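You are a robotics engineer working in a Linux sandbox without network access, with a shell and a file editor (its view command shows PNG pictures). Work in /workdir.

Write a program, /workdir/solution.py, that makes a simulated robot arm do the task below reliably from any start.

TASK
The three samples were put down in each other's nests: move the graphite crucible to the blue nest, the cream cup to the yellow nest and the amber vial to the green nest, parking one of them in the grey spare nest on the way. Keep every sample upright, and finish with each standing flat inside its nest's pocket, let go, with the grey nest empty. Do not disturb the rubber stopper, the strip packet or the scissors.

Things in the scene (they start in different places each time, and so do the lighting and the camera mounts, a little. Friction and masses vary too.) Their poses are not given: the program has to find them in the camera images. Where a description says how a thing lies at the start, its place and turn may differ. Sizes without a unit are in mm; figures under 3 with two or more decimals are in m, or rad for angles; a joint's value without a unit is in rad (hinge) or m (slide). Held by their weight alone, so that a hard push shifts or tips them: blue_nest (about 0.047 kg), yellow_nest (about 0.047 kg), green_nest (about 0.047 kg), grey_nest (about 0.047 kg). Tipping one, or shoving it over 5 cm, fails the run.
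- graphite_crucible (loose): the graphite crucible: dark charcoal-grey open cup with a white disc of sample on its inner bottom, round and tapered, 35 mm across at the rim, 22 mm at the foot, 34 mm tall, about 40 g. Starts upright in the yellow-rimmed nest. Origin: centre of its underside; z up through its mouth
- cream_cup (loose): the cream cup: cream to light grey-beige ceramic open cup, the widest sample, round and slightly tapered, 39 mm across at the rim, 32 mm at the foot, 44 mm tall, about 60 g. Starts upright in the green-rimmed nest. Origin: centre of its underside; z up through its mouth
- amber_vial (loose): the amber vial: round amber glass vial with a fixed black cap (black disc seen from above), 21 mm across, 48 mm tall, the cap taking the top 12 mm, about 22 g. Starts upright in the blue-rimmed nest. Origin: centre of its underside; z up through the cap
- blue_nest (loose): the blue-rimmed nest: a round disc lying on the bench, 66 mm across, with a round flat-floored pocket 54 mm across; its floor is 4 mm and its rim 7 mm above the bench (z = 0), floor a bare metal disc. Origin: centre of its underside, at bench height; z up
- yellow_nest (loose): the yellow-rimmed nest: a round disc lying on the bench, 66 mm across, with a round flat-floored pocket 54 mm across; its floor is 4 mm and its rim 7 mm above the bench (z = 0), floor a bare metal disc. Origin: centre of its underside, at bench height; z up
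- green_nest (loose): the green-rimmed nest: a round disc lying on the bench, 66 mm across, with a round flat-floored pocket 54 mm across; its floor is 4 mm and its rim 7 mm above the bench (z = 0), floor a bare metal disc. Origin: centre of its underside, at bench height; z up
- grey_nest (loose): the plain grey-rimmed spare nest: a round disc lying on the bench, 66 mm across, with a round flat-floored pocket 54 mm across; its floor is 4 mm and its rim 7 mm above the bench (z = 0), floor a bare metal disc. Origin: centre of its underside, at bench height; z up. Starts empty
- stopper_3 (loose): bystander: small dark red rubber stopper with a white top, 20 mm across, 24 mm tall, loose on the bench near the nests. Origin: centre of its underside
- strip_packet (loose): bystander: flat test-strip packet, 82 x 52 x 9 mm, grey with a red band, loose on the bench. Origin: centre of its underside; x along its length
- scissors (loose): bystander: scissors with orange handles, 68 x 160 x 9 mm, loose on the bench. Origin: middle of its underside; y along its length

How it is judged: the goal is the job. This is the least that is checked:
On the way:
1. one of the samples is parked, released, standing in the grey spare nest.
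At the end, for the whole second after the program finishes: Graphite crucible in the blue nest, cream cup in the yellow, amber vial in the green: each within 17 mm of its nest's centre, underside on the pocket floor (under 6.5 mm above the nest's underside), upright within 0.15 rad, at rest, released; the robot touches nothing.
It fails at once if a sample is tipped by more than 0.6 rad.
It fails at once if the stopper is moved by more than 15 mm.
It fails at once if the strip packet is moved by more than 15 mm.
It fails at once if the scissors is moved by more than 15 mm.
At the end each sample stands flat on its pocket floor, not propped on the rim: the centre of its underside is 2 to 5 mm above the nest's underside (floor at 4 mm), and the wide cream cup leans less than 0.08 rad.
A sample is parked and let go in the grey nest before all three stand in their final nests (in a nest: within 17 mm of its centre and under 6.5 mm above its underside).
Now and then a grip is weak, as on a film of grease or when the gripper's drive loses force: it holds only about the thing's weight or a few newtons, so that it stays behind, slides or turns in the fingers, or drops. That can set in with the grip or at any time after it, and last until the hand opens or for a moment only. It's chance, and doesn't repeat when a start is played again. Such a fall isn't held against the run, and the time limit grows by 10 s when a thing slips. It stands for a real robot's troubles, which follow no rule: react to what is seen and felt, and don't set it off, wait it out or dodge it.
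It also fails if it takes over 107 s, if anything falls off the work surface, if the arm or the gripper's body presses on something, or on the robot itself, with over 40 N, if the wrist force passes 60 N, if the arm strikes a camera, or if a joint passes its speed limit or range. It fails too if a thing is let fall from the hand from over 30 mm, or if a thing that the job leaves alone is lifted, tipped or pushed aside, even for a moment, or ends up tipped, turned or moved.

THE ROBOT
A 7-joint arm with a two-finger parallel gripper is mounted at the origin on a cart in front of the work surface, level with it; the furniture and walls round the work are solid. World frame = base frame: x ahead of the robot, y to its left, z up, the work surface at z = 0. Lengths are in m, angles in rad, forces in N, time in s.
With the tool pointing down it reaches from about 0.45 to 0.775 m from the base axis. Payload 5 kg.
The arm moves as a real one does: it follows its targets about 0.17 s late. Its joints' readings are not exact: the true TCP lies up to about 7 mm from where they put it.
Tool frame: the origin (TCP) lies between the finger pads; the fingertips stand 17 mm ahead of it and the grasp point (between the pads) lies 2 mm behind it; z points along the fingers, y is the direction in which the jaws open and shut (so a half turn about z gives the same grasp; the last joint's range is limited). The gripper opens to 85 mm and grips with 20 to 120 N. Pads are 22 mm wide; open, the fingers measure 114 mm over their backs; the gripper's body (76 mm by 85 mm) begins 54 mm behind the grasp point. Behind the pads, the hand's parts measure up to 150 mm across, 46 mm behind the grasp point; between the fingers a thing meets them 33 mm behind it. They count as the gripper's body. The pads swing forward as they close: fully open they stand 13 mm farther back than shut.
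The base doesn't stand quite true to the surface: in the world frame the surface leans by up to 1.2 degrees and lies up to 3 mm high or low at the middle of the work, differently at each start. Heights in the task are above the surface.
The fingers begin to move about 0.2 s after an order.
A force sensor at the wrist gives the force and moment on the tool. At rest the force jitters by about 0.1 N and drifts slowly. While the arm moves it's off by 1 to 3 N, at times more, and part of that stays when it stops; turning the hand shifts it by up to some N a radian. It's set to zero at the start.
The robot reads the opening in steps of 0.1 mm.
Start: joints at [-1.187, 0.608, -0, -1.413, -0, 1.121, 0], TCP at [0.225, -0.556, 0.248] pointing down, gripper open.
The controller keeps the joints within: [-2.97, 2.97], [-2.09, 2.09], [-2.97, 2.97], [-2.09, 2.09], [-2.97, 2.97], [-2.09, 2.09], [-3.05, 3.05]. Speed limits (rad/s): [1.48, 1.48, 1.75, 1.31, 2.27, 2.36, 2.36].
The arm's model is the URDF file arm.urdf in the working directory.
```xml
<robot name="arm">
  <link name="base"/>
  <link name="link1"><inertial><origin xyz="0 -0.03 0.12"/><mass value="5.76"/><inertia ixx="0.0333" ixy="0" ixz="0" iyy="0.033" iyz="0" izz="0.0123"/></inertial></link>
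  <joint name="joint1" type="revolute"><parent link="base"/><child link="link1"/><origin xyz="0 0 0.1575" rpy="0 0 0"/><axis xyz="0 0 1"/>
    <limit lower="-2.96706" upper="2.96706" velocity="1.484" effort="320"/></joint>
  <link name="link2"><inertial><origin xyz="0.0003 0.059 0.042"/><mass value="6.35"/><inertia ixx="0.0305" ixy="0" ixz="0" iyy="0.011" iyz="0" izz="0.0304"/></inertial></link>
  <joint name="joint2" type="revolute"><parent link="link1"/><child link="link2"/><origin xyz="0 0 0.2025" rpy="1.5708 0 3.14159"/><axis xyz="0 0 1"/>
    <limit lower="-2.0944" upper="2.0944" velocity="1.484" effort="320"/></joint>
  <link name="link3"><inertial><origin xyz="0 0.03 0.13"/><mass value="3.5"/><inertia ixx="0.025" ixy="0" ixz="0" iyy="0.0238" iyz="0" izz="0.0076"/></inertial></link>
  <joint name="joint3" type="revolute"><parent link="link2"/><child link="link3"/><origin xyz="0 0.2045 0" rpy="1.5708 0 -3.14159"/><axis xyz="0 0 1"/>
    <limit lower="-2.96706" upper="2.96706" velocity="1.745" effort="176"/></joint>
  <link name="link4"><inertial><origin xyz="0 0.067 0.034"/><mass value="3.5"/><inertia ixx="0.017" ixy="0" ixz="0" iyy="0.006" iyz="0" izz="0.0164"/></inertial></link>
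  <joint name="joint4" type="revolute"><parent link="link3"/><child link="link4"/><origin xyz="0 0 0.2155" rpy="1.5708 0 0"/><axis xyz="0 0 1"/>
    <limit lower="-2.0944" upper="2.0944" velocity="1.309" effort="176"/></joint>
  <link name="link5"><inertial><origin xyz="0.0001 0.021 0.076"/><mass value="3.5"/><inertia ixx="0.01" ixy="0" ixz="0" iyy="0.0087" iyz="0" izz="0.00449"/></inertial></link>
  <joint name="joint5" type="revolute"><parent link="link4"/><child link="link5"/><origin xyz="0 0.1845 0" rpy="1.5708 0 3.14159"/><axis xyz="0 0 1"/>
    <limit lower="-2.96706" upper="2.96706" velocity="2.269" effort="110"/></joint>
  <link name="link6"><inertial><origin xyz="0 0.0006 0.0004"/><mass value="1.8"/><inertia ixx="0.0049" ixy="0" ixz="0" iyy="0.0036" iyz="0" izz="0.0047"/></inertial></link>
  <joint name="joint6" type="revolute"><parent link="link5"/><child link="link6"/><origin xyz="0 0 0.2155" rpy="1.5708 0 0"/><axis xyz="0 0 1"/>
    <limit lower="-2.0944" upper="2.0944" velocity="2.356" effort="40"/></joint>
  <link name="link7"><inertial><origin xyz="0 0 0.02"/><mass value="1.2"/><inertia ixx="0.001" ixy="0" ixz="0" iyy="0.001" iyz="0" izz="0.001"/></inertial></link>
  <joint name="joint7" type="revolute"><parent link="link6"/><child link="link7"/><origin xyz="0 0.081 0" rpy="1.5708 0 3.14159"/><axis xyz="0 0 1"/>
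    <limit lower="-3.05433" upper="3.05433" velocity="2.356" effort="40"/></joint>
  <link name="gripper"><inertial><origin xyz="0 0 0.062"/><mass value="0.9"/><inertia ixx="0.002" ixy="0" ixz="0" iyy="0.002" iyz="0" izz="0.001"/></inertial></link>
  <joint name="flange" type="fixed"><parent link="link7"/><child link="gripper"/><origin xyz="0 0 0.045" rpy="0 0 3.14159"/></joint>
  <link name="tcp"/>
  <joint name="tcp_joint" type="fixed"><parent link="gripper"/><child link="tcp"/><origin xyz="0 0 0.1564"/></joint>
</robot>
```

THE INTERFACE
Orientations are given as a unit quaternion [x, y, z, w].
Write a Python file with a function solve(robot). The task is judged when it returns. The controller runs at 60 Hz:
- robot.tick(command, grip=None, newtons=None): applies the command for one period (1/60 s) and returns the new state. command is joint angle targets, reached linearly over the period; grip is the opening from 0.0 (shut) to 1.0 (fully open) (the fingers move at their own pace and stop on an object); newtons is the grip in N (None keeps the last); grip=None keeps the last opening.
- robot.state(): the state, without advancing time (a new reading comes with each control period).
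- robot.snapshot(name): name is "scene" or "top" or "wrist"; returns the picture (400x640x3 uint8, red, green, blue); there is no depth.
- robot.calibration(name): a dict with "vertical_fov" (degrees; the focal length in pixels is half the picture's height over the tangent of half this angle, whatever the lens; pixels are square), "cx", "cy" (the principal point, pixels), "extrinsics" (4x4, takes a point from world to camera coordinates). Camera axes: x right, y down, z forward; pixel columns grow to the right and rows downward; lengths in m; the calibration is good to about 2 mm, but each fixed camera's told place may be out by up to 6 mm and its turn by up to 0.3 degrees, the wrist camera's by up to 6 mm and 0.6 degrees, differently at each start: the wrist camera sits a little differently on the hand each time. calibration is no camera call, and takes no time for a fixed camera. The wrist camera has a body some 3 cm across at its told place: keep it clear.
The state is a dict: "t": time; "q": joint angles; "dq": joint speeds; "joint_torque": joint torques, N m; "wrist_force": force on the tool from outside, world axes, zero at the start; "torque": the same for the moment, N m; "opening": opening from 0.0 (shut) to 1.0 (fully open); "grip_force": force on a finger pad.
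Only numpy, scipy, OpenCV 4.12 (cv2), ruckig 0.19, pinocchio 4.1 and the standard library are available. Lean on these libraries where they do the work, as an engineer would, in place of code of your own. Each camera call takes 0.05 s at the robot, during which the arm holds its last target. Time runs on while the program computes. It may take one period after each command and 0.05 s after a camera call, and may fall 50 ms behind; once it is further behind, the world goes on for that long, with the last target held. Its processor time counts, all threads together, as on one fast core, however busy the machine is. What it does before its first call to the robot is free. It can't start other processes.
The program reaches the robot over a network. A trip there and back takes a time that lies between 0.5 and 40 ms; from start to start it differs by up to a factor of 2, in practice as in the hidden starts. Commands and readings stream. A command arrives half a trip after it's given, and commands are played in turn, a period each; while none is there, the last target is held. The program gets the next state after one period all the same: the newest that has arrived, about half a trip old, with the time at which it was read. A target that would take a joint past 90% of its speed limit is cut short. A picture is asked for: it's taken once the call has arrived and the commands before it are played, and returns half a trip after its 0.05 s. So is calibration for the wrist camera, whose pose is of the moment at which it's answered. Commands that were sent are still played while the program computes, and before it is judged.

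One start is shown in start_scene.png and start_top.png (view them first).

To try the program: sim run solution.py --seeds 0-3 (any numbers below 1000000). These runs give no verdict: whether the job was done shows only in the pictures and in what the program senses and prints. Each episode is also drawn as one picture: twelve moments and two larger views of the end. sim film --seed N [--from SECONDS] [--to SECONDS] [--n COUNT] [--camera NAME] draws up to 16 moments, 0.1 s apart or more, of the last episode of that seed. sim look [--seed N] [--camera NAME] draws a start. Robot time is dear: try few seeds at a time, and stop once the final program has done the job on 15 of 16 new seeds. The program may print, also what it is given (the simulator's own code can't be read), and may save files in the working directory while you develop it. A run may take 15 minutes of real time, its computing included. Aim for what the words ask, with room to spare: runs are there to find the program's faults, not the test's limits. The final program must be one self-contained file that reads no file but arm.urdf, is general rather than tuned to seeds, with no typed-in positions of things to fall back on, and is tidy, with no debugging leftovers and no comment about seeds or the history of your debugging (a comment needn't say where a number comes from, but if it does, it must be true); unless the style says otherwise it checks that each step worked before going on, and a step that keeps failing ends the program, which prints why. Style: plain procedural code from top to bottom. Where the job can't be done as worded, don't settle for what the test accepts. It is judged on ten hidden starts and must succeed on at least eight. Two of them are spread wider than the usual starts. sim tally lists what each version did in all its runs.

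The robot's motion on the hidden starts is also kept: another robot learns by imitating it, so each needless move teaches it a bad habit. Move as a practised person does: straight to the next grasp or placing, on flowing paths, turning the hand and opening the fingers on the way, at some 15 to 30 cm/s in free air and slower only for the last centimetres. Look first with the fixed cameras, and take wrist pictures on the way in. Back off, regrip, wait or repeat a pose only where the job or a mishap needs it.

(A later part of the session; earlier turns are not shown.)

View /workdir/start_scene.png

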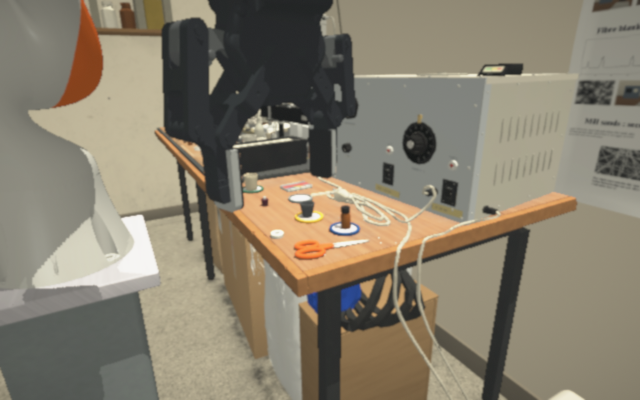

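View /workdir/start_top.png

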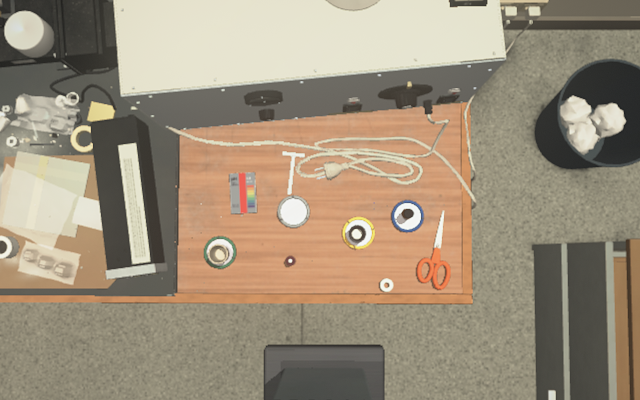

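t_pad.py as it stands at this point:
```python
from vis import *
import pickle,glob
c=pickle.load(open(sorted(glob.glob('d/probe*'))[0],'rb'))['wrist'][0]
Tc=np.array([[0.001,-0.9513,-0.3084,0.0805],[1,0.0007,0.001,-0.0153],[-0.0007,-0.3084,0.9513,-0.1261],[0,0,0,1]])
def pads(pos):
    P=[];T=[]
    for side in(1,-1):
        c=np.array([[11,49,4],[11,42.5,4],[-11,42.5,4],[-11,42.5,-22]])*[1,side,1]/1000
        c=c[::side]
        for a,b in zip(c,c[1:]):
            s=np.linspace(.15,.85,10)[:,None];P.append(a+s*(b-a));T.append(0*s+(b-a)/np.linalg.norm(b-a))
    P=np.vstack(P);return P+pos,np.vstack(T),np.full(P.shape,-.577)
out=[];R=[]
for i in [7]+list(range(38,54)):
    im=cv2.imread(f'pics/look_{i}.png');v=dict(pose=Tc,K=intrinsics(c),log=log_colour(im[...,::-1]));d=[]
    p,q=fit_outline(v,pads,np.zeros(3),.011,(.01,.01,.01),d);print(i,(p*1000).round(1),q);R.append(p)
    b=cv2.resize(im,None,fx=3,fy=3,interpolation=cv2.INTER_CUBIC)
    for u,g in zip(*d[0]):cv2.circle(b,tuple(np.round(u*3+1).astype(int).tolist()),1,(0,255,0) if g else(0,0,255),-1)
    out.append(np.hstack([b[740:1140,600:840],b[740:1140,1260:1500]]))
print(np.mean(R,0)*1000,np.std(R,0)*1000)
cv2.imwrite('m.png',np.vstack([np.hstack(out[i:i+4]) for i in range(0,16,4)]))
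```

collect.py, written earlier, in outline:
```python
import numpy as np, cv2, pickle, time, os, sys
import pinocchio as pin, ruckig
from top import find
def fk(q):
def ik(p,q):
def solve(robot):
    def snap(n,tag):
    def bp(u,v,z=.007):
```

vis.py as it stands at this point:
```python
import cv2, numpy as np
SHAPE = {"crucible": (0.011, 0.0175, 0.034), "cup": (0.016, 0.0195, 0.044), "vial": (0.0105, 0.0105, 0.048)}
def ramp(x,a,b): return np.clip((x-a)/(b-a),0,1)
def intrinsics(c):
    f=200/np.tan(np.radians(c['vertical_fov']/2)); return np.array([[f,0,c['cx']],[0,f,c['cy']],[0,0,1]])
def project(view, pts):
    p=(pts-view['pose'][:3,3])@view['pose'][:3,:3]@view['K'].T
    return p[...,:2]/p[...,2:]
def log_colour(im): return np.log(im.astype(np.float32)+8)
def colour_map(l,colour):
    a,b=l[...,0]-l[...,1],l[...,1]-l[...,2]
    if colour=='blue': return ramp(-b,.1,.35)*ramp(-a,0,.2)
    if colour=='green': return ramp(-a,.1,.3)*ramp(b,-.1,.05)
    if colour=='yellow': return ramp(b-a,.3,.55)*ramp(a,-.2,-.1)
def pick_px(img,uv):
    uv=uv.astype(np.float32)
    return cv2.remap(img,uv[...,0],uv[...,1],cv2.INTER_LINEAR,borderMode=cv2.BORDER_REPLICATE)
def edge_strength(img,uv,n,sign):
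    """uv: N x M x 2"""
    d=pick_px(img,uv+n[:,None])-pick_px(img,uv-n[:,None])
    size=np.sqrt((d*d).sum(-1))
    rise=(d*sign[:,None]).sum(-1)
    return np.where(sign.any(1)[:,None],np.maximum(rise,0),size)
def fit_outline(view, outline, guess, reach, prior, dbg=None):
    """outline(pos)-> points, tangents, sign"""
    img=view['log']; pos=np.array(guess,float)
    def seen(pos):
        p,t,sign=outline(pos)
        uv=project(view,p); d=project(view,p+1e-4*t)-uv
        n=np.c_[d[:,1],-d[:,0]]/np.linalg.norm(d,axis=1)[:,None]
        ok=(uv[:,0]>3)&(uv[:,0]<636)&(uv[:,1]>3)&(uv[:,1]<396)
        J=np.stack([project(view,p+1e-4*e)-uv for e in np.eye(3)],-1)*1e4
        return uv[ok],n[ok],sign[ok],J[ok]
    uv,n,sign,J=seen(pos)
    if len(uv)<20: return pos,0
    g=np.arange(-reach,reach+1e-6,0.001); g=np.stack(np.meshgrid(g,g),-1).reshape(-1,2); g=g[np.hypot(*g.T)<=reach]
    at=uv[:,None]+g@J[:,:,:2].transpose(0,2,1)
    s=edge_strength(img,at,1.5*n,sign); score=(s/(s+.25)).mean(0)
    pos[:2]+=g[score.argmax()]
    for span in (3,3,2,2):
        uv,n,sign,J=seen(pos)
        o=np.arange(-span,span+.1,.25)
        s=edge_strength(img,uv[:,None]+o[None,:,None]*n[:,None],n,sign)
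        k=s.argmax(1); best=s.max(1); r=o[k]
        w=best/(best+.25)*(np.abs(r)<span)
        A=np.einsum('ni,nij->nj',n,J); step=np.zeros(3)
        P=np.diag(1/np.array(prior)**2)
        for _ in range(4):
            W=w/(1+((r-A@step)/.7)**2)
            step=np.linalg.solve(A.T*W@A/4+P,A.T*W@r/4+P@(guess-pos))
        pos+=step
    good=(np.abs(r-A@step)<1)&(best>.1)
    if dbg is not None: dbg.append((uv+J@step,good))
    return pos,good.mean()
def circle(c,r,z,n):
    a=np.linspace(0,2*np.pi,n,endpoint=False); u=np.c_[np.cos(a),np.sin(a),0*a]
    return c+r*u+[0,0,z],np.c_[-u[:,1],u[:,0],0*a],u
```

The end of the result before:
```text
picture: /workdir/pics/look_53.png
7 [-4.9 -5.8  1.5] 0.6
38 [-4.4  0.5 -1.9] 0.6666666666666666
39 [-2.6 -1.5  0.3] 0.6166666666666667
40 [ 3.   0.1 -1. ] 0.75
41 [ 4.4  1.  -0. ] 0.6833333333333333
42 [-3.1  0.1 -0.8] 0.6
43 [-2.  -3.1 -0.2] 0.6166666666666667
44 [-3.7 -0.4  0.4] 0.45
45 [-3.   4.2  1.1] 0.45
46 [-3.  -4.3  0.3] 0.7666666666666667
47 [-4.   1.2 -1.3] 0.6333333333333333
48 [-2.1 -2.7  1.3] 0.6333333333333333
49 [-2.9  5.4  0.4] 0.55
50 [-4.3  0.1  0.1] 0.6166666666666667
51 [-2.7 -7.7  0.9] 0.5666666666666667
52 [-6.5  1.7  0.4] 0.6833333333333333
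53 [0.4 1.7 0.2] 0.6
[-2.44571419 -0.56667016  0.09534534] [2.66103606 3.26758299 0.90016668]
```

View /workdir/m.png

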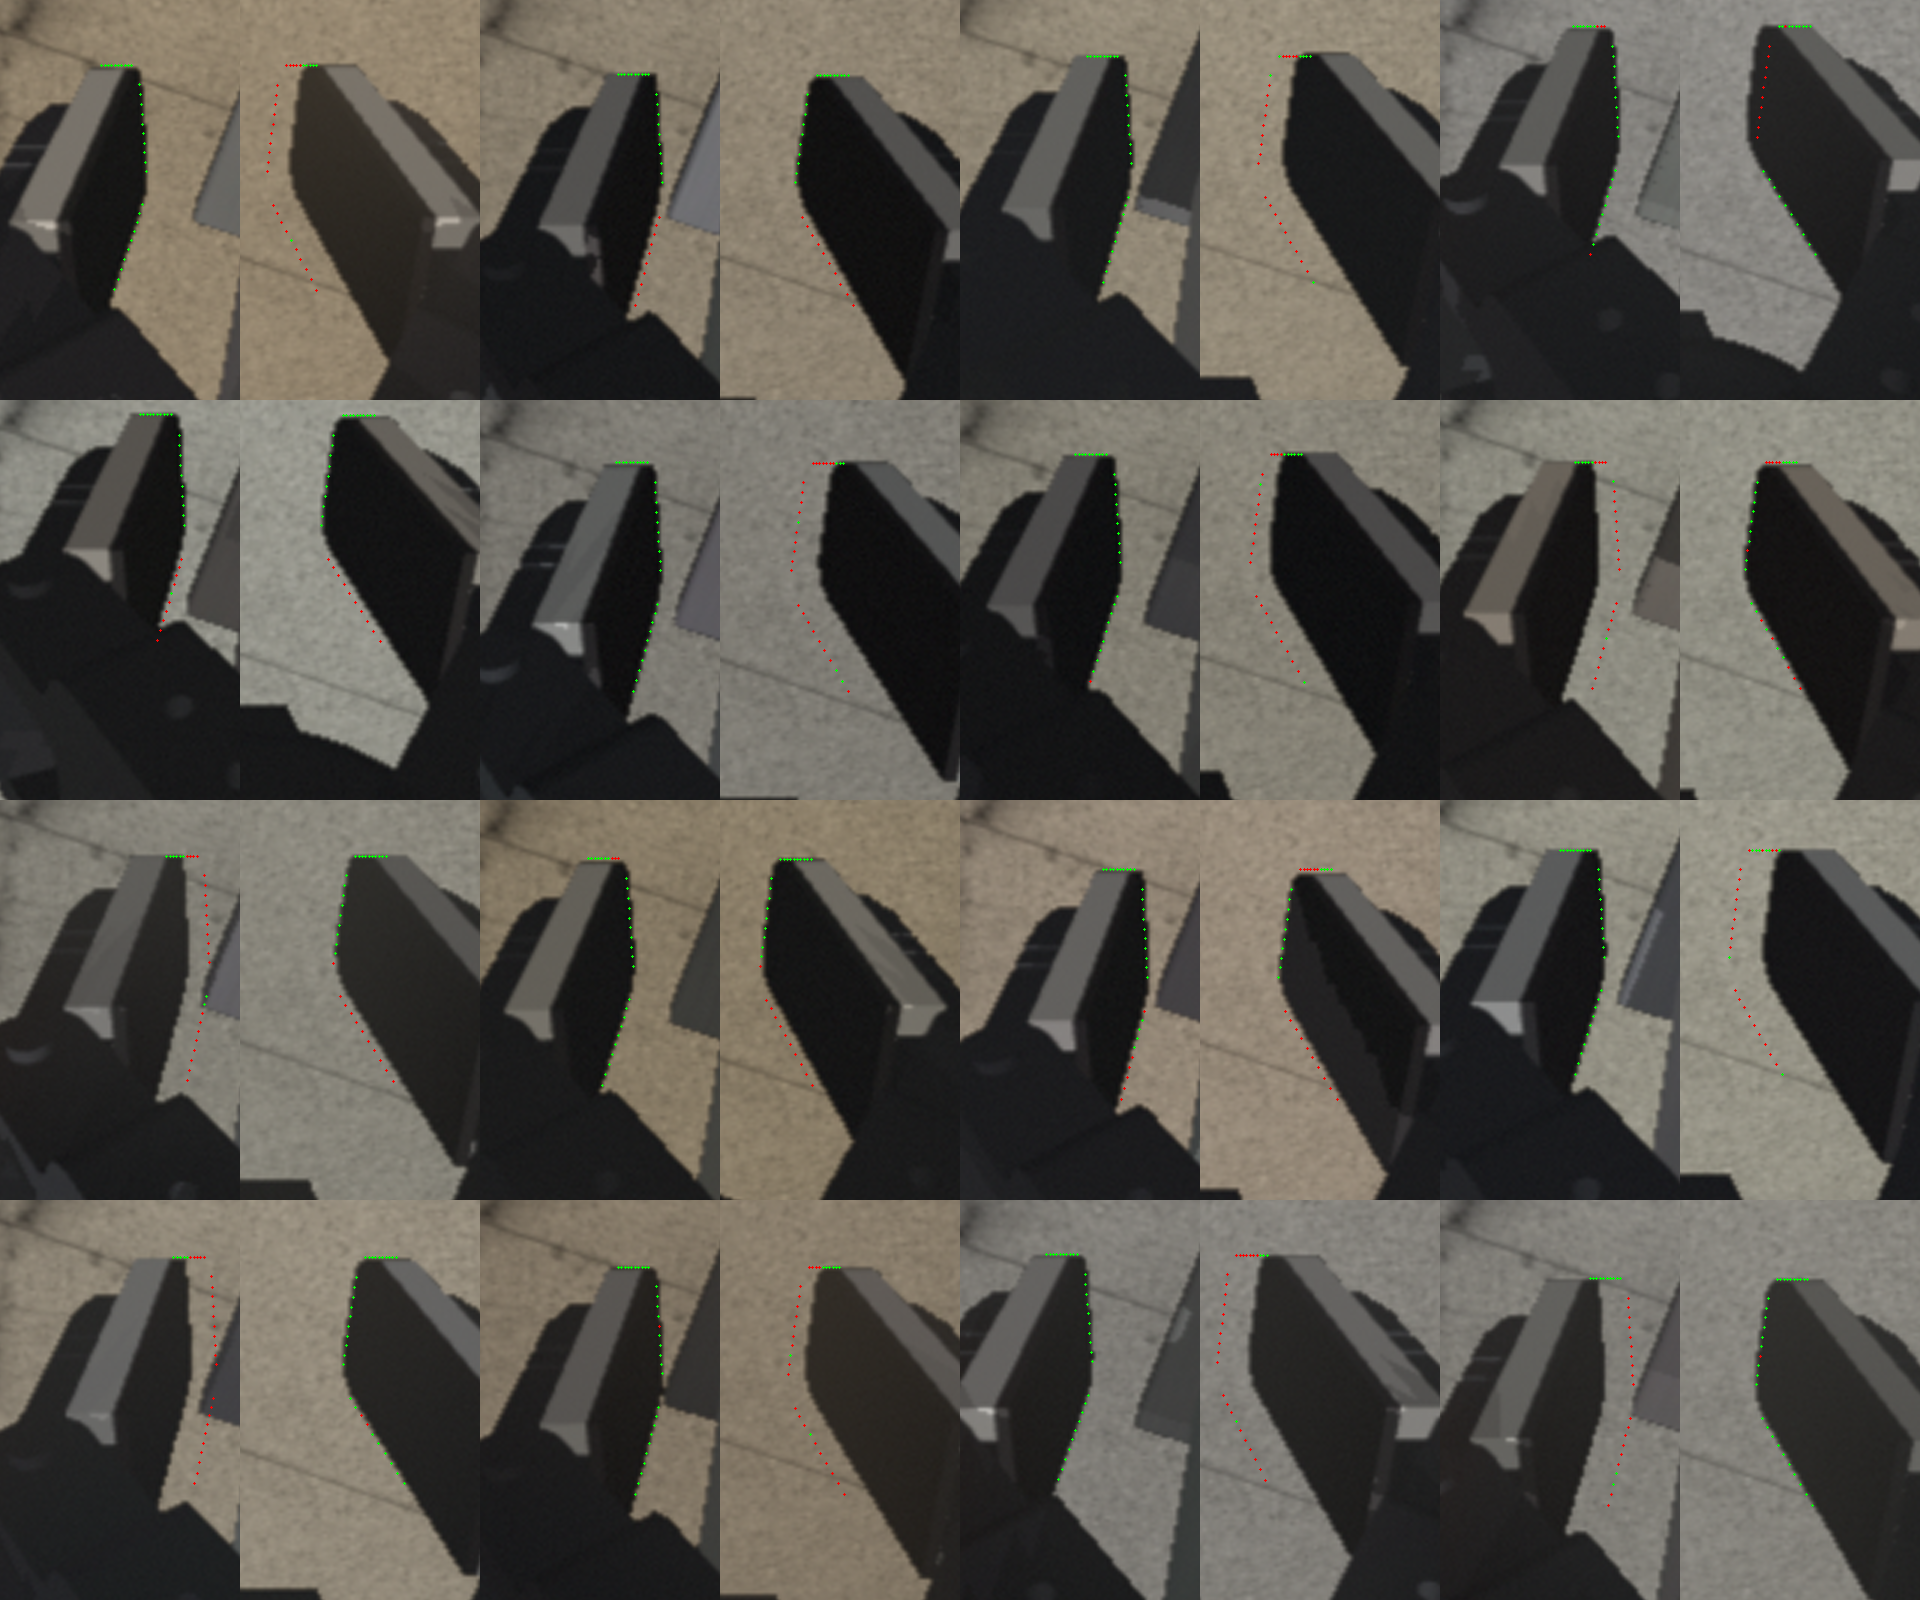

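```bash
cd /workdir; cat > t_pad.py <<'E'
from vis import *
import pickle,glob,sys
c=pickle.load(open(sorted(glob.glob('d/probe*'))[0],'rb'))['wrist'][0]
Tc=np.array([[0.001,-0.9513,-0.3084,0.0805],[1,0.0007,0.001,-0.0153],[-0.0007,-0.3084,0.9513,-0.1261],[0,0,0,1]])
def pads(pos):
    P=[];T=[]
    for side in(1,-1):
        c=np.array([[HW,G+6,4],[HW,G,4],[-HW,G,4],[-HW,G,-18]])*[1,side,1]/1000
        c=c[::side]
        for a,b in zip(c,c[1:]):
            s=np.linspace(.2,.8,10)[:,None];P.append(a+s*(b-a));T.append(0*s+(b-a)/np.linalg.norm(b-a))
    P=np.vstack(P);return P+pos,np.vstack(T),np.full(P.shape,-.577)
for G,HW in ((42.5,11),(42.5,10.5),(43.2,11),(43.2,10.5),(44,10.5),(43.2,10),(42.7,10.5)):
  out=[];R=[];Q=[]
  for i in [7]+list(range(38,54)):
    im=cv2.imread(f'pics/look_{i}.png');v=dict(pose=Tc,K=intrinsics(c),log=log_colour(im[...,::-1]));res=[]
    for z in np.arange(-.009,.0091,.003):
        d=[];p,q=fit_outline(v,pads,np.array([0,0,z]),.011,(.01,.01,.01),d);res.append((q,p,d))
    q,p,d=max(res,key=lambda r:r[0]);R.append(p);Q.append(q)
    b=cv2.resize(im,None,fx=3,fy=3,interpolation=cv2.INTER_CUBIC)
    for u,g in zip(*d[0]):cv2.circle(b,tuple(np.round(u*3+1).astype(int).tolist()),1,(0,255,0) if g else(0,0,255),-1)
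    out.append(np.hstack([b[740:1140,600:840],b[740:1140,1260:1500]]))
  print(G,HW,np.mean(R,0)*1000,np.std(R,0)*1000,np.mean(Q),min(Q))
print((np.array(R)*1000).round(1))
cv2.imwrite('m.png',np.vstack([np.hstack(out[i:i+4]) for i in range(0,8,4)]))
E
python t_pad.py
```

View /workdir/m.png

```text
42.5 11 [ 0.14751131 -0.81985007 -4.28154773] [2.26242765 2.39578284 2.71029116] 0.7323529411764705 0.6166666666666667
42.5 10.5 [ 0.43727512 -0.7813138  -3.96192857] [2.49741352 2.30518436 2.4997079 ] 0.8490196078431372 0.7666666666666667
43.2 11 [-1.09179419 -0.58345634 -2.11875972] [2.42065296 2.31429429 2.75601191] 0.7627450980392156 0.6333333333333333
43.2 10.5 [-0.72981172 -0.51110727 -1.95113093] [2.53203739 2.31937278 2.66879316] 0.8950980392156862 0.7833333333333333
44 10.5 [-2.35153149 -0.26440328  0.9165994 ] [2.57893243 2.38567485 2.62118378] 0.95 0.8166666666666667
43.2 10 [-0.84131332 -0.53554615 -1.11059429] [2.53220759 2.34279534 2.6305264 ] 0.969607843137255 0.9
42.7 10.5 [ 0.018042   -0.72737936 -3.22298743] [2.49352223 2.33829153 2.73971723] 0.8568627450980392 0.7166666666666667
[[-1.6 -4.4 -2.9]
 [-3.8  0.5 -1.9]
 [ 1.6  0.1 -5.9]
 [ 1.5 -0.3  2.9]
 [ 4.8  1.1  0.4]
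 [ 1.4  1.7 -7.7]
 [ 0.2 -2.  -3.3]
 [-0.7 -2.5 -3.6]
 [-0.1  2.  -3.3]
 [-2.7 -4.   0.7]
 [-3.9  1.3 -0.4]
 [ 2.  -1.  -5.4]
 [ 0.4  2.6 -4.7]
 [-2.   1.  -2.8]
 [ 1.5 -5.8 -5.5]
 [-2.6 -1.4 -5.5]
 [ 4.3 -1.4 -5.8]]
```

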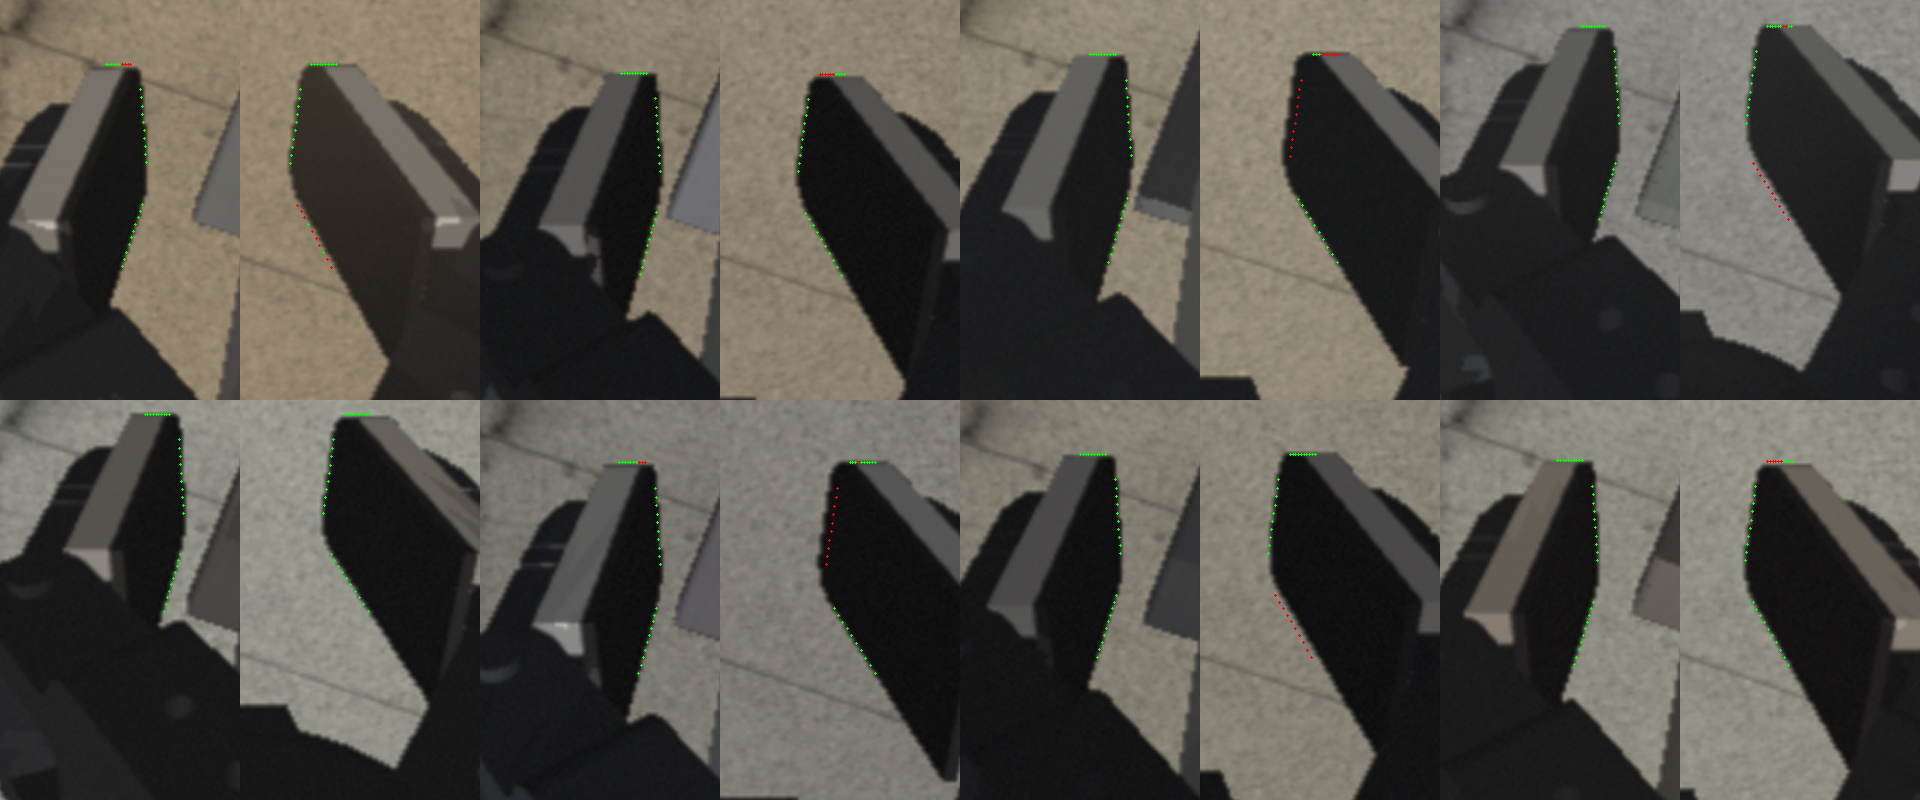

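```bash
cd /workdir; cat > vis.py <<'E'
import cv2, numpy as np
SHAPE = {"crucible": (0.011, 0.0175, 0.034), "cup": (0.016, 0.0195, 0.044), "vial": (0.0105, 0.0105, 0.048)}
UP=np.array([0,0,1.])
def intrinsics(c):
    f=200/np.tan(np.radians(c['vertical_fov']/2)); return np.array([[f,0,c['cx']],[0,f,c['cy']],[0,0,1]])
def project(view, pts):
    p=(pts-view['pose'][:3,3])@view['pose'][:3,:3]@view['K'].T
    return p[...,:2]/p[...,2:]
def colour_at(view,uv):
    return cv2.remap(view['image'],uv.astype(np.float32),None,cv2.INTER_LINEAR,borderMode=cv2.BORDER_REPLICATE).astype(np.float32)+8
def edges(view,uv,n,sign):
    a,b=colour_at(view,uv+n[:,None]),colour_at(view,uv-n[:,None])
    d=np.log(a/b)
    rise=np.maximum(d@sign[:,:,None].astype(np.float32),0)[...,0]
    s=np.where(sign.any(1)[:,None],rise,np.sqrt((d*d)@np.ones(3,np.float32)))
    return s,np.sqrt(a*b)@np.ones(3,np.float32)
def fit_outline(view, outline, guess, reach, prior, depths=(0,), dbg=None):
    def seen(pos):
        p,t,sign=outline(pos)
        uv=project(view,p); d=project(view,p+1e-4*t)-uv
        n=np.c_[d[:,1],-d[:,0]]/np.linalg.norm(d,axis=1)[:,None]
        ok=(uv[:,0]>3)&(uv[:,0]<636)&(uv[:,1]>3)&(uv[:,1]<396)
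        J=np.stack([project(view,p+1e-4*e)-uv for e in np.eye(3)],-1)*1e4
        return uv[ok],n[ok],sign[ok],J[ok]
    uv,n,sign,J=seen(guess)
    if len(uv)<20: return guess,0
    g=np.arange(-reach,reach+1e-6,0.0012); g=np.stack(np.meshgrid(g,g,depths),-1).reshape(-1,3); g=g[np.hypot(*g.T[:2])<=reach]
    s,_=edges(view,uv[:,None]+g@J.transpose(0,2,1),1.5*n,sign); score=(s/(s+.25)).mean(0)
    pos=guess+g[score.argmax()]
    P=np.diag(1/np.array(prior)**2)
    for span in (3,2.5,2,2):
        uv,n,sign,J=seen(pos)
        o=np.arange(-span,span+.1,.25)
        s,light=edges(view,uv[:,None]+o[None,:,None]*n[:,None],n,sign)
        k=(s*light).argmax(1); best=s[np.arange(len(k)),k]; r=o[k]
        w=best/(best+.25)*(np.abs(r)<span)
        A=np.einsum('ni,nij->nj',n,J); step=np.zeros(3)
        for _ in range(4):
            W=w/(1+((r-A@step)/.7)**2)/4
            step=np.linalg.solve(A.T*W@A+P,A.T*W@r+P@(guess-pos))
        pos=pos+step
    good=(np.abs(r-A@step)<1)&(best>.12)
    if dbg is not None: dbg.append((uv+J@step,good))
    return pos,good.mean()
def spokes(n):
    a=np.linspace(0,2*np.pi,n,endpoint=False); return np.c_[np.cos(a),np.sin(a),0*a]
def pad_outline(pos,G=43,HW=10):
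    P=[];T=[]
    for side in(1,-1):
        c=np.array([[HW,G+6,4],[HW,G,4],[-HW,G,4],[-HW,G,-18]])*[1,side,1]/1000
        c=c[::side]
        for a,b in zip(c,c[1:]):
            s=np.linspace(.2,.8,8)[:,None];P.append(a+s*(b-a));T.append(0*s+(b-a)/np.linalg.norm(b-a))
    P=np.vstack(P);return P+pos,np.vstack(T),np.full(P.shape,-.577)
RIM={'blue':(-.5,0,1.),'green':(-.6,.4,.2),'yellow':(.6,.5,-1.1),'grey':(-.05,0,.05)}
def hides(eye,pts,name,base):
    foot,top,h=SHAPE[name]; out=np.zeros(len(pts),bool)
    for f in np.linspace(0,1,5):
        c=base+f*h*UP; at=eye+(pts-eye)*((c[2]-eye[2])/(pts[:,2]-eye[2]))[:,None]
        out|=np.linalg.norm(at-c,axis=1)<foot+f*(top-foot)+.001
    return out
def nest_outline(pos,eye,colour,sample=None):
    u=spokes(48); near=(u@(eye-pos))
    outer=pos+.033*u+np.where(near>.033,0,.007)[:,None]*UP
    inner=pos+.027*u+np.where(near>.027,.007,.004)[:,None]*UP
    t=np.cross(UP,u)
    WOOD={'blue':(.7,0,-.7),'green':(.8,-.55,-.25),'yellow':(-.4,-.4,.8),'grey':(.7,0,-.7)}
    FLOOR={'blue':(.8,.5,0),'green':(.8,.3,.5),'yellow':(-.3,0,.95),'grey':(.57,.57,.57)}
    P=np.vstack([outer,inner]);S=np.vstack([-np.tile(WOOD[colour],(48,1)),np.tile(FLOOR[colour],(48,1))])
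    k=~hides(eye,P,*sample) if sample else np.ones(96,bool)
    return P[k],np.vstack([t,t])[k],S[k]
def sample_outline(pos,eye,name):
    foot,top,h=SHAPE[name]; u=spokes(36); t=np.cross(UP,u)
    d=eye-pos; dist=np.hypot(*d[:2]); slope=(top-foot)/h
    facing=u@d>foot+slope*d[2]
    P=[pos+top*u+h*UP,(pos+foot*u)[facing]];T=[t,t[facing]];S=[np.where(facing[:,None],0,np.full((36,3),-.577)),np.full((facing.sum(),3),-.577)]
    c=(foot+slope*d[2])/dist
    if c<.9:
        for side in(1,-1):
            a=np.arctan2(d[1],d[0])+side*np.arccos(c); e=np.array([np.cos(a),np.sin(a),0]); f=np.linspace(.1,.9,7)[:,None]
            P.append(pos+foot*e+f*((top-foot)*e+h*UP));T.append(0*f+side*(slope*e+UP));S.append(np.full((7,3),-.577))
    if name=='cup':
        P.append(pos+(top-.002)*u[::2]+h*UP);T.append(t[::2]);S.append(np.zeros((18,3)))
    S=np.vstack(S)
    return np.vstack(P),np.vstack(T),S*(name!='cup')
E
cat > t_nest.py <<'E'
from vis import *
from collect import fk
import pickle,glob,sys,time
np.set_printoptions(precision=1,suppress=True,linewidth=150)
H={'blue':'vial','green':'cup','yellow':'crucible','grey':None}
tiles=[]
for f in sorted(glob.glob('d/col*')):
    L=pickle.load(open(f,'rb'));c=L['cal']['wrist'];K=intrinsics(c)
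    Tc=np.linalg.inv(fk(L['q0']))@np.linalg.inv(c['extrinsics'])
    t=time.time();p,q=fit_outline(dict(pose=Tc,K=K,image=L['pics'][0][4]),pad_outline,np.zeros(3),.01,(.01,)*3,np.arange(-.008,.0081,.002));print('pads',p*1e3,q,time.time()-t)
    Tc[:3,3]-=p
    for k in H:
      print(k,L['N'][k]*1e3)
      for n,tag,s0,s1,im in L['pics'][2:]:
        for fr in (0,1):
          v=dict(pose=fk(s0['q']+fr*(s1['q']-s0['q']))@Tc,K=K,image=im);eye=v['pose'][:3,3]
          g=L['N'][k]*[1,1,0];uv=project(v,g)
          if not(50<uv[0]<590 and 40<uv[1]<240):continue
          if fr==1 and 'mv' not in tag: continue
          d=[];t=time.time()
          p,q=fit_outline(v,lambda x:nest_outline(x,eye,k,H[k] and (H[k],x+.004*UP)),g,.022,(.02,.02,.006),(-.005,.005),d)
          if H[k]: ps,qs=fit_outline(v,lambda x:sample_outline(x,eye,H[k]),p+.004*UP,.014,(.02,.02,.0005),dbg=d)
          t=time.time()-t
          print('  ',tag.ljust(10),fr,p*1e3,'%.2f'%q,*((ps*1e3,'%.2f'%qs) if H[k] else ()),'%.3f'%t,uv)
          if tag==k:
            b=cv2.resize(im[...,::-1],None,fx=3,fy=3,interpolation=cv2.INTER_CUBIC)
            for dd in d:
              for u,g in zip(*dd):cv2.circle(b,tuple(np.round(u*3+1).astype(int).tolist()),1,(0,255,0) if g else(0,0,255),-1)
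            x,y=(project(v,p)*3).astype(int);tiles.append(b[y-180:y+220,x-200:x+200])
cv2.imwrite('m.png',np.vstack([np.hstack(tiles[i:i+4]) for i in range(0,12,4)]))
E
python t_nest.py
```

View /workdir/m.png

```text
pads [ 0.2  0.2 -2.2] 0.7708333333333334 0.0194242000579834
blue [ 644.7 -216.     7. ]
   blue       0 [ 646.9 -201.3    0.8] 0.76 [ 648.5 -204.1    4.8] 0.68 0.040 [338.9 207.2]
green [455.8 -83.6   7. ]
   green_mv   0 [456.7 -70.6  -3.3] 0.82 [452.2 -71.2   0.7] 0.70 0.027 [466.9  75.1]
   green_mv   1 [443.3 -66.8   0. ] 0.25 [435.9 -63.1   3.9] 0.64 0.025 [444.7  98.1]
   green_mv   0 [457.1 -71.1  -3.3] 0.92 [453.  -71.9   0.8] 0.68 0.024 [381.7 163.2]
   green_mv   1 [446.9 -65.5  -3.4] 0.94 [442.8 -66.3   0.7] 0.64 0.027 [370.5 174.7]
   green      0 [456.3 -70.6  -3.5] 0.96 [452.5 -71.2   0.5] 0.67 0.025 [338.9 207.2]
   yellow_mv  0 [454.5 -72.9  -3.9] 0.97 [452.1 -72.3   0.1] 0.44 0.031 [294.8 135.9]
   yellow_mv  1 [460.9 -64.7  -3.8] 0.99 [458.6 -64.3   0.2] 0.41 0.027 [287.2 122.4]
   yellow_mv  0 [454.2 -73.6  -3.7] 0.96 [450.  -74.6   0.3] 0.76 0.025 [259.2  68.6]
   yellow_mv  1 [459.2 -67.   -3.9] 0.96 [455.  -68.2   0.1] 0.78 0.024 [253.2  56.3]
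   grey_mv    0 [456.5 -74.5  -4. ] 0.76 [452.6 -76.1  -0. ] 0.89 0.026 [161.   59.6]
   grey_mv    1 [448.9 -69.5  -4.1] 0.85 [445.1 -71.1  -0. ] 0.83 0.024 [149.   64.9]
   grey_mv    0 [456.7 -74.7  -4.1] 0.71 [453.2 -76.5  -0.1] 0.83 0.022 [107.3  82.6]
   grey_mv    1 [451.  -71.2  -3.9] 0.73 [447.5 -73.    0.1] 0.90 0.020 [98.8 86.1]
   grey       0 [456.2 -74.3  -3.9] 0.71 [453.  -76.3   0.2] 0.81 0.024 [78.3 94.5]
yellow [531.5  35.2   7. ]
   green_mv   0 [531.8  46.3   0.3] 0.57 [534.5  52.6   4.3] 0.86 0.021 [584.7 210.5]
   green_mv   1 [513.2  56.9   0.8] 0.57 [515.8  63.3   4.8] 0.83 0.020 [561.1 229.9]
   yellow_mv  0 [529.   46.1  -2.2] 0.61 [532.   51.3   1.8] 0.54 0.020 [361.6 235.3]
   yellow_mv  1 [532.3  53.6  -2. ] 0.60 [535.2  59.    2. ] 0.56 0.022 [355.1 227.5]
   yellow     0 [529.5  47.1  -3. ] 0.64 [532.1  51.8   1. ] 0.61 0.022 [338.9 207.2]
   grey_mv    0 [530.2  45.5  -1.3] 0.64 [533.9  49.9   2.7] 0.45 0.032 [256.  239.3]
grey [403.  108.3   7. ]
   yellow_mv  0 [400.4 121.8  -4.8] 0.85 0.035 [567.8 164.9]
   yellow_mv  1 [403.3 129.1  -4.9] 0.80 0.030 [562.  157.2]
   yellow_mv  0 [400.  121.5  -5.5] 0.79 0.035 [541.  126.6]
   yellow_mv  1 [402.1 127.5  -5.7] 0.81 0.034 [536.6 119.6]
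   yellow     0 [400.  121.8  -5.5] 0.83 0.020 [525.5 101.3]
   grey_mv    0 [402.2 120.5  -6.1] 0.97 0.034 [434.6 156.2]
   grey_mv    1 [391.7 124.7  -6. ] 0.96 0.035 [420.7 164.4]
   grey_mv    0 [402.4 120.   -5.9] 0.98 0.035 [372.3 192.2]
   grey_mv    1 [394.4 122.9  -5.9] 0.97 0.019 [362.5 197.7]
   grey       0 [401.8 120.2  -5.9] 0.99 0.033 [338.8 211. ]
pads [4.1 1.2 2.3] 1.0 0.012506961822509766
blue [ 522.9 -206.3    7. ]
   blue_mv    0 [ 523.7 -200.9   -6.3] 0.74 [ 527.4 -197.3   -2.3] 0.54 0.028 [388.2 228.9]
   blue_mv    1 [ 528.3 -194.    -7.9] 0.73 [ 532.3 -190.4   -3.9] 0.49 0.039 [382.2 222.8]
   blue       0 [ 524.6 -199.8   -8.6] 0.93 [ 528.  -197.2   -4.6] 0.48 0.030 [339.9 200.5]
   yellow_mv  0 [ 521.9 -202.3   -9.3] 1.00 [ 523.7 -201.2   -5.3] 0.53 0.032 [267.7 114.2]
   yellow_mv  1 [ 532.4 -190.3   -9. ] 0.99 [ 534.1 -189.2   -5. ] 0.53 0.030 [253.4  94.9]
   grey_mv    0 [ 523.1 -202.5   -7.9] 0.62 [ 525.6 -201.    -3.9] 0.63 0.022 [114.9  41.4]
   grey_mv    1 [ 512.9 -198.3   -8.1] 0.68 [ 515.3 -196.8   -4.1] 0.64 0.024 [105.1  54.1]
   grey_mv    0 [ 523.3 -203.1   -9. ] 0.64 [ 525.5 -201.9   -5. ] 0.51 0.025 [76.5 91.7]
   grey_mv    1 [ 516.4 -200.4   -9. ] 0.67 [ 518.6 -199.3   -5. ] 0.50 0.020 [70.5 99.5]
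   grey       0 [ 522.5 -202.8   -8.8] 0.67 [ 525.7 -201.6   -4.8] 0.54 0.020 [ 56.1 118.4]
green [423.6 228.2   7. ]
   green_mv   1 [407.6 241.9   1.3] 0.27 [403.7 245.2   5.3] 0.61 0.020 [470.1 237.8]
   green_mv   0 [418.2 231.5  -1.6] 0.82 [413.9 228.1   2.4] 0.77 0.019 [395.8 220.3]
   green_mv   1 [411.1 242.6  -1.5] 0.76 [406.9 239.2   2.5] 0.76 0.019 [379.7 215.2]
   green      0 [417.4 231.9  -1.6] 0.94 [413.1 228.    2.4] 0.82 0.019 [339.9 200.5]
yellow [627.  -51.5   7. ]
   yellow_mv  0 [624.4 -46.8  -2. ] 0.32 [622.7 -42.3   2. ] 0.63 0.020 [374.6 232.7]
   yellow_mv  1 [628.5 -38.   -2. ] 0.32 [626.6 -33.4   2. ] 0.61 0.020 [365.9 224.9]
   yellow     0 [625.4 -44.8  -3.2] 0.36 [622.5 -41.9   0.8] 0.64 0.019 [339.9 200.5]
   green_mv   0 [623.2 -48.9  -0.2] 0.25 [619.1 -45.9   3.7] 0.55 0.019 [ 57.7 225.3]
grey [490.4   2.5   7. ]
   yellow_mv  0 [488.6  10.6  -3.2] 0.79 0.020 [563.4 128.2]
   yellow_mv  1 [493.8  21.3  -2.9] 0.83 0.020 [552.4 117. ]
   yellow_mv  0 [487.6   9.7  -3.4] 0.84 0.019 [518.2  78.6]
   yellow_mv  1 [490.7  16.7  -3.6] 0.83 0.017 [511.5  70.3]
   yellow     0 [487.6   9.8  -3. ] 0.81 0.014 [491.9  44.5]
   grey_mv    0 [489.9   8.4  -4. ] 1.00 0.029 [417.4 121.2]
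   grey_mv    1 [478.   12.5  -3.9] 0.99 0.029 [404.5 134.4]
   grey_mv    0 [490.    8.2  -4.9] 1.00 0.031 [366.7 173.1]
   grey_mv    1 [482.1  10.7  -4.9] 1.00 0.032 [358.9 181.1]
   grey       0 [489.4   8.2  -5.1] 1.00 0.029 [339.9 200.5]
   green_mv   0 [489.    3.   -6.4] 0.96 0.028 [210.  129.7]
   green_mv   1 [487.7  23.2  -6.3] 0.99 0.030 [185.3 112. ]
   green_mv   0 [488.3   2.2  -5.5] 0.72 0.025 [108.   47.3]
pads [-4.9 -1.6 -2.2] 1.0 0.00804591178894043
blue [467.1 -51.2   7. ]
   yellow_mv  0 [474.2 -46.9  -1.9] 0.40 [472.9 -52.3   2. ] 0.27 0.028 [570.2 144.2]
   yellow_mv  1 [480.7 -35.6  -3.9] 0.49 [482.4 -36.9   0.1] 0.33 0.024 [562.4 124.2]
   yellow     0 [470.5 -48.5  -4.1] 0.71 [471.9 -52.9  -0.1] 0.42 0.017 [501.6  42.1]
   blue_mv    0 [472.1 -49.6  -5.6] 0.62 [471.3 -56.6  -1.6] 0.29 0.025 [420. 127.]
   blue_mv    1 [455.7 -41.6  -5.4] 0.58 [459.2 -50.9  -1.5] 0.30 0.024 [406.  141.5]
   blue_mv    0 [469.2 -48.8  -5.6] 0.60 [474.5 -54.4  -1.6] 0.42 0.024 [365.2 183.8]
   blue_mv    1 [460.9 -45.2  -5.6] 0.61 [466.3 -50.8  -1.6] 0.40 0.023 [356.8 192.5]
   blue       0 [471.3 -50.   -5.7] 0.93 [474.  -54.8  -1.7] 0.55 0.023 [336.4 213.5]
   green_mv   0 [469.9 -51.2  -6.1] 0.61 [471.3 -54.4  -2.1] 0.33 0.034 [303.7 156.2]
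   green_mv   1 [475.8 -43.5  -6.3] 0.61 [477.4 -46.7  -2.3] 0.32 0.032 [297.3 144.2]
   green_mv   0 [470.5 -49.9  -6. ] 0.67 [472.4 -56.4  -2. ] 0.48 0.027 [277.4 104.5]
   green_mv   1 [474.1 -45.2  -6.2] 0.68 [475.9 -51.7  -2.2] 0.46 0.034 [273.5  96.3]
   green      0 [469.5 -51.2  -6.3] 0.95 [470.9 -56.8  -2.3] 0.69 0.035 [261.9  71.3]
green [528.6  43.8   7. ]
   yellow     0 [532.1  48.8  -5. ] 0.64 [535.3  50.4  -1. ] 0.94 0.022 [588.9 166.6]
   blue_mv    0 [529.   48.7  -3.7] 0.41 [536.7  47.1   0.3] 0.49 0.025 [504.4 238.7]
   green_mv   0 [531.1  46.1  -6. ] 0.68 [535.2  47.1  -2. ] 0.73 0.019 [353.1 236.6]
   green_mv   1 [533.6  51.4  -5.9] 0.68 [537.6  52.4  -1.8] 0.71 0.018 [348.9 230.9]
   green      0 [531.4  46.5  -7.1] 0.98 [534.9  46.7  -3.1] 0.83 0.017 [336.4 213.5]
   grey_mv    0 [530.3  43.4  -2.8] 0.37 [532.2  48.1   1.2] 0.35 0.018 [218.3 176.6]
   grey_mv    1 [522.6  63.7  -1.5] 0.45 [525.5  64.9   2.4] 0.26 0.018 [196.1 167.4]
   grey_mv    0 [531.2  42.1  -5.6] 0.50 [534.1  42.4  -1.6] 0.65 0.018 [127.7 133.9]
   grey_mv    1 [528.2  52.5  -5.9] 0.51 [531.1  52.9  -1.9] 0.64 0.017 [112.8 125.6]
   grey       0 [529.8  42.9  -6.4] 0.64 [534.5  42.1  -2.4] 0.94 0.017 [ 75.5 103.1]
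yellow [ 607.1 -125.7    7. ]
   yellow     0 [ 611.2 -124.6   -3.7] 0.43 [ 610.9 -124.7    0.3] 0.70 0.019 [336.4 213.5]
   green_mv   0 [ 609.1 -127.5   -2.9] 0.27 [ 607.8 -126.6    1.1] 0.42 0.018 [111.3 224.9]
   green_mv   1 [ 613.  -120.8   -3. ] 0.24 [ 614.2 -121.1    1. ] 0.34 0.018 [105.3 216.9]
   green      0 [ 609.4 -126.3   -0.3] 0.32 [ 608.1 -125.4    3.7] 0.52 0.018 [ 87.2 192.1]
grey [436.4 218.3   7. ]
   grey_mv    0 [435.8 220.8  -2.3] 0.43 0.018 [472.7 228.8]
   grey_mv    1 [424.8 233.6  -2.1] 0.46 0.017 [450.9 228.1]
   grey_mv    0 [436.5 220.3  -4.7] 0.58 0.015 [385.2 221.9]
   grey_mv    1 [429.4 227.9  -3.4] 0.58 0.015 [371.1 219.8]
   grey       0 [437.7 220.   -8. ] 0.99 0.017 [336.4 213.5]
```

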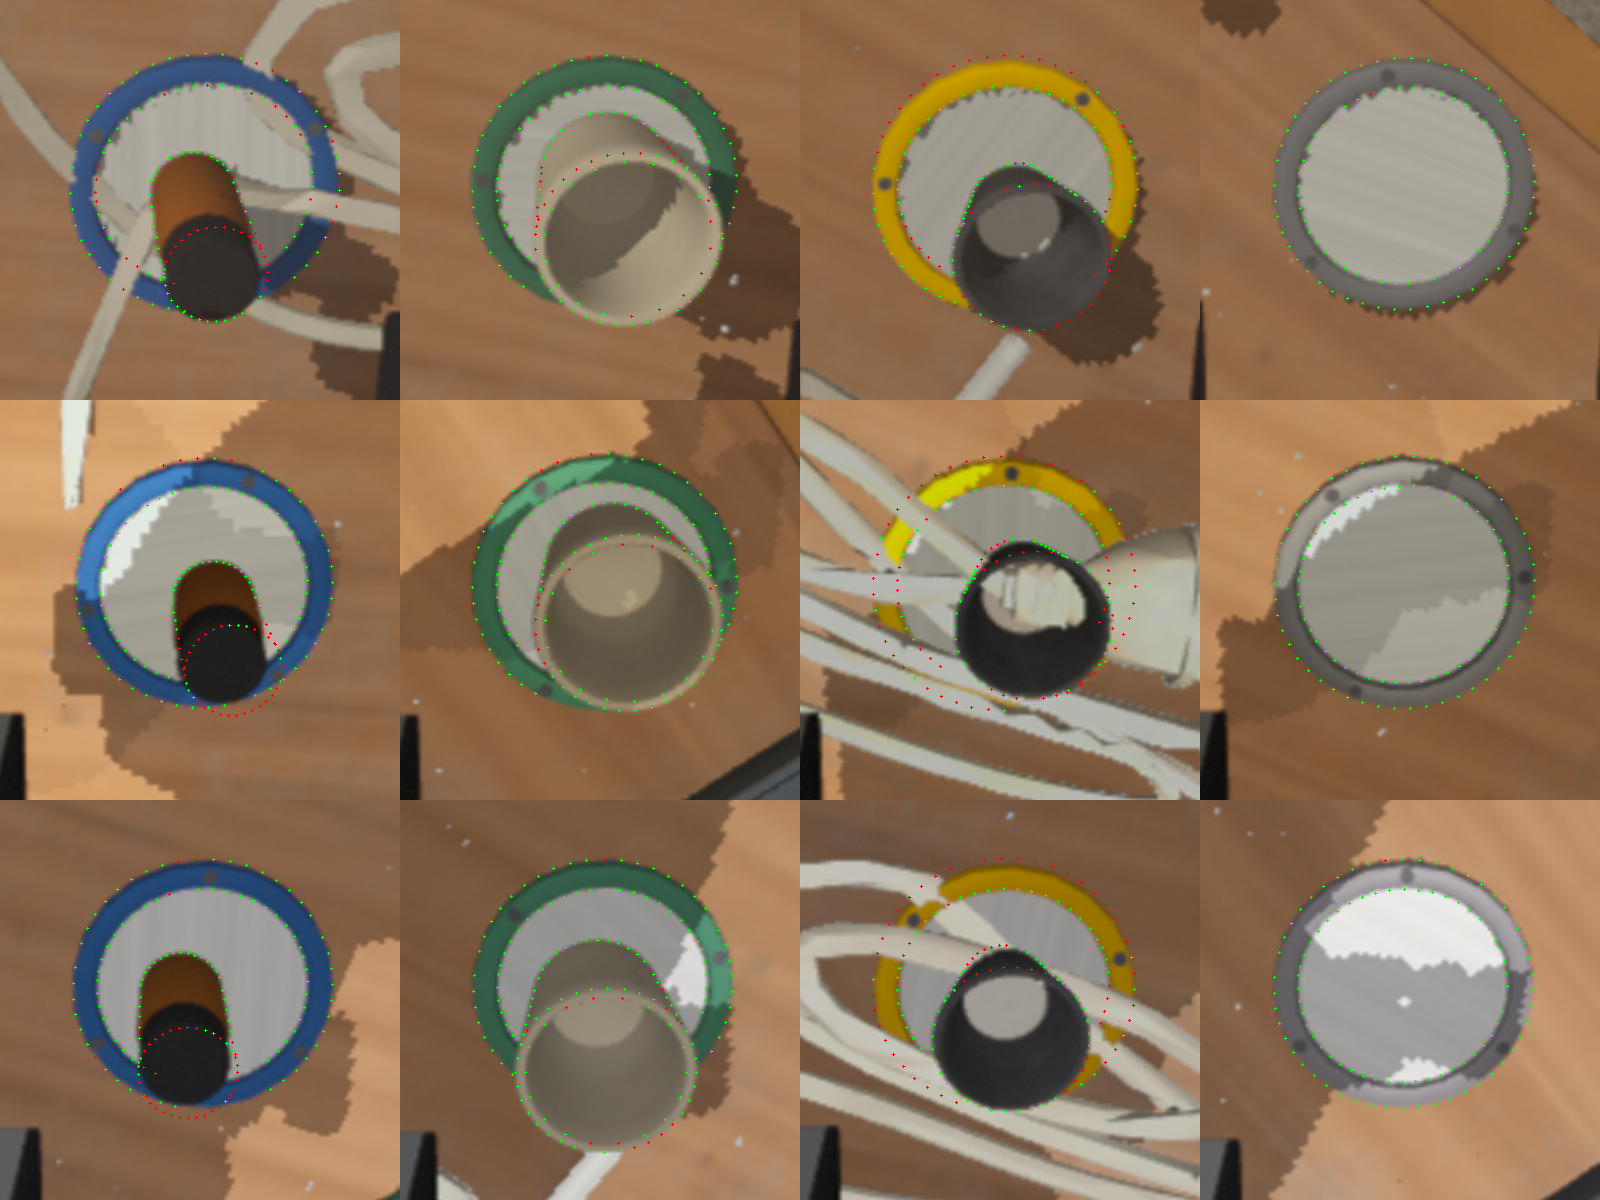

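```bash
cd /workdir; cat > t_rad.py <<'E'
import vis
from vis import *
from collect import fk
import pickle,glob
np.set_printoptions(precision=2,suppress=True,linewidth=150)
H={'blue':'vial','green':'cup','yellow':'crucible','grey':None}
src=open('vis.py').read()
V=[]
for f in sorted(glob.glob('d/col*')):
    L=pickle.load(open(f,'rb'));c=L['cal']['wrist'];K=intrinsics(c)
    Tc=np.linalg.inv(fk(L['q0']))@np.linalg.inv(c['extrinsics'])
    p,q=fit_outline(dict(pose=Tc,K=K,image=L['pics'][0][4]),pad_outline,np.zeros(3),.01,(.01,)*3,np.arange(-.008,.0081,.002));Tc[:3,3]-=p
    for k in H:
      vs=[]
      for n,tag,s0,s1,im in L['pics'][2:]:
          v=dict(pose=fk(s0['q'])@Tc,K=K,image=im);g=L['N'][k]*[1,1,0];uv=project(v,g)
          if (60<uv[0]<580 and 50<uv[1]<215):vs.append(v)
      V.append((k,g,vs))
for Ro,Ri,zn in[(33,27,0),(32.5,26.6,0),(32.5,26.6,3),(32.5,27,3),(32.5,26.3,3),(32,26.6,3),(33,26.6,5),(32.5,26.6,5),(32.2,26.3,2)]:
    exec(src.replace('pos+.033*u',f'pos+{Ro/1e3}*u').replace('pos+.027*u',f'pos+{Ri/1e3}*u').replace('near>.033,0,',f'near>.033,{zn/1e3},'))
    Q=[];B=[]
    for k,g,vs in V:
        P=[];E=[]
        for v in vs:
            eye=v['pose'][:3,3];p,q=fit_outline(v,lambda x:nest_outline(x,eye,k,H[k] and (H[k],x+.004*UP)),g,.022,(.02,.02,.02),(-.005,.005));Q.append(q)
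            if q>.55:P.append(p);E.append(eye)
        if len(P)>2:
            P=np.array(P);D=P-E;D/=np.linalg.norm(D,axis=1)[:,None];M=np.eye(3)-D[:,:,None]*D[:,None]
            X=np.linalg.solve(M.sum(0),np.einsum('nij,nj->i',M,P));B.append((P[:,2].mean()-X[2])*1e3)
    print(Ro,Ri,zn,'%.3f'%np.mean(Q),np.array(B),np.mean(B))
E
python t_rad.py
```

```text
33 27 0 0.799 [-4.71 -5.64 -6.14 -7.32 -3.12] -5.388032826733662
32.5 26.6 0 0.799 [-1.44 -2.13 -2.53 -3.78  0.61 -3.24] -2.0839630815930597
32.5 26.6 3 0.861 [-0.44 -0.62 -2.37 -1.45 -0.77 -2.14] -1.296709165175012
32.5 27 3 0.868 [-1.6  -2.21 -3.7  -2.9  -2.37 -2.15] -2.48727703438923
32.5 26.3 3 0.823 [ 0.39  0.61 -1.47 -0.31  2.46] 0.3383441230072804
32 26.6 3 0.869 [ 1.92  1.31 -0.08  0.67  0.57  0.11] 0.7495733434090665
33 26.6 5 0.804 [-2.14 -1.63 -3.83 -2.56 -0.59] -2.1504351866337696
32.5 26.6 5 0.846 [ 0.24 -0.17 -1.36 -0.78  1.47  0.24] -0.06074733344317703
32.2 26.3 2 0.841 [ 1.6   1.19 -0.26  0.23 -0.7  -0.8 ] 0.20919781337303808
```

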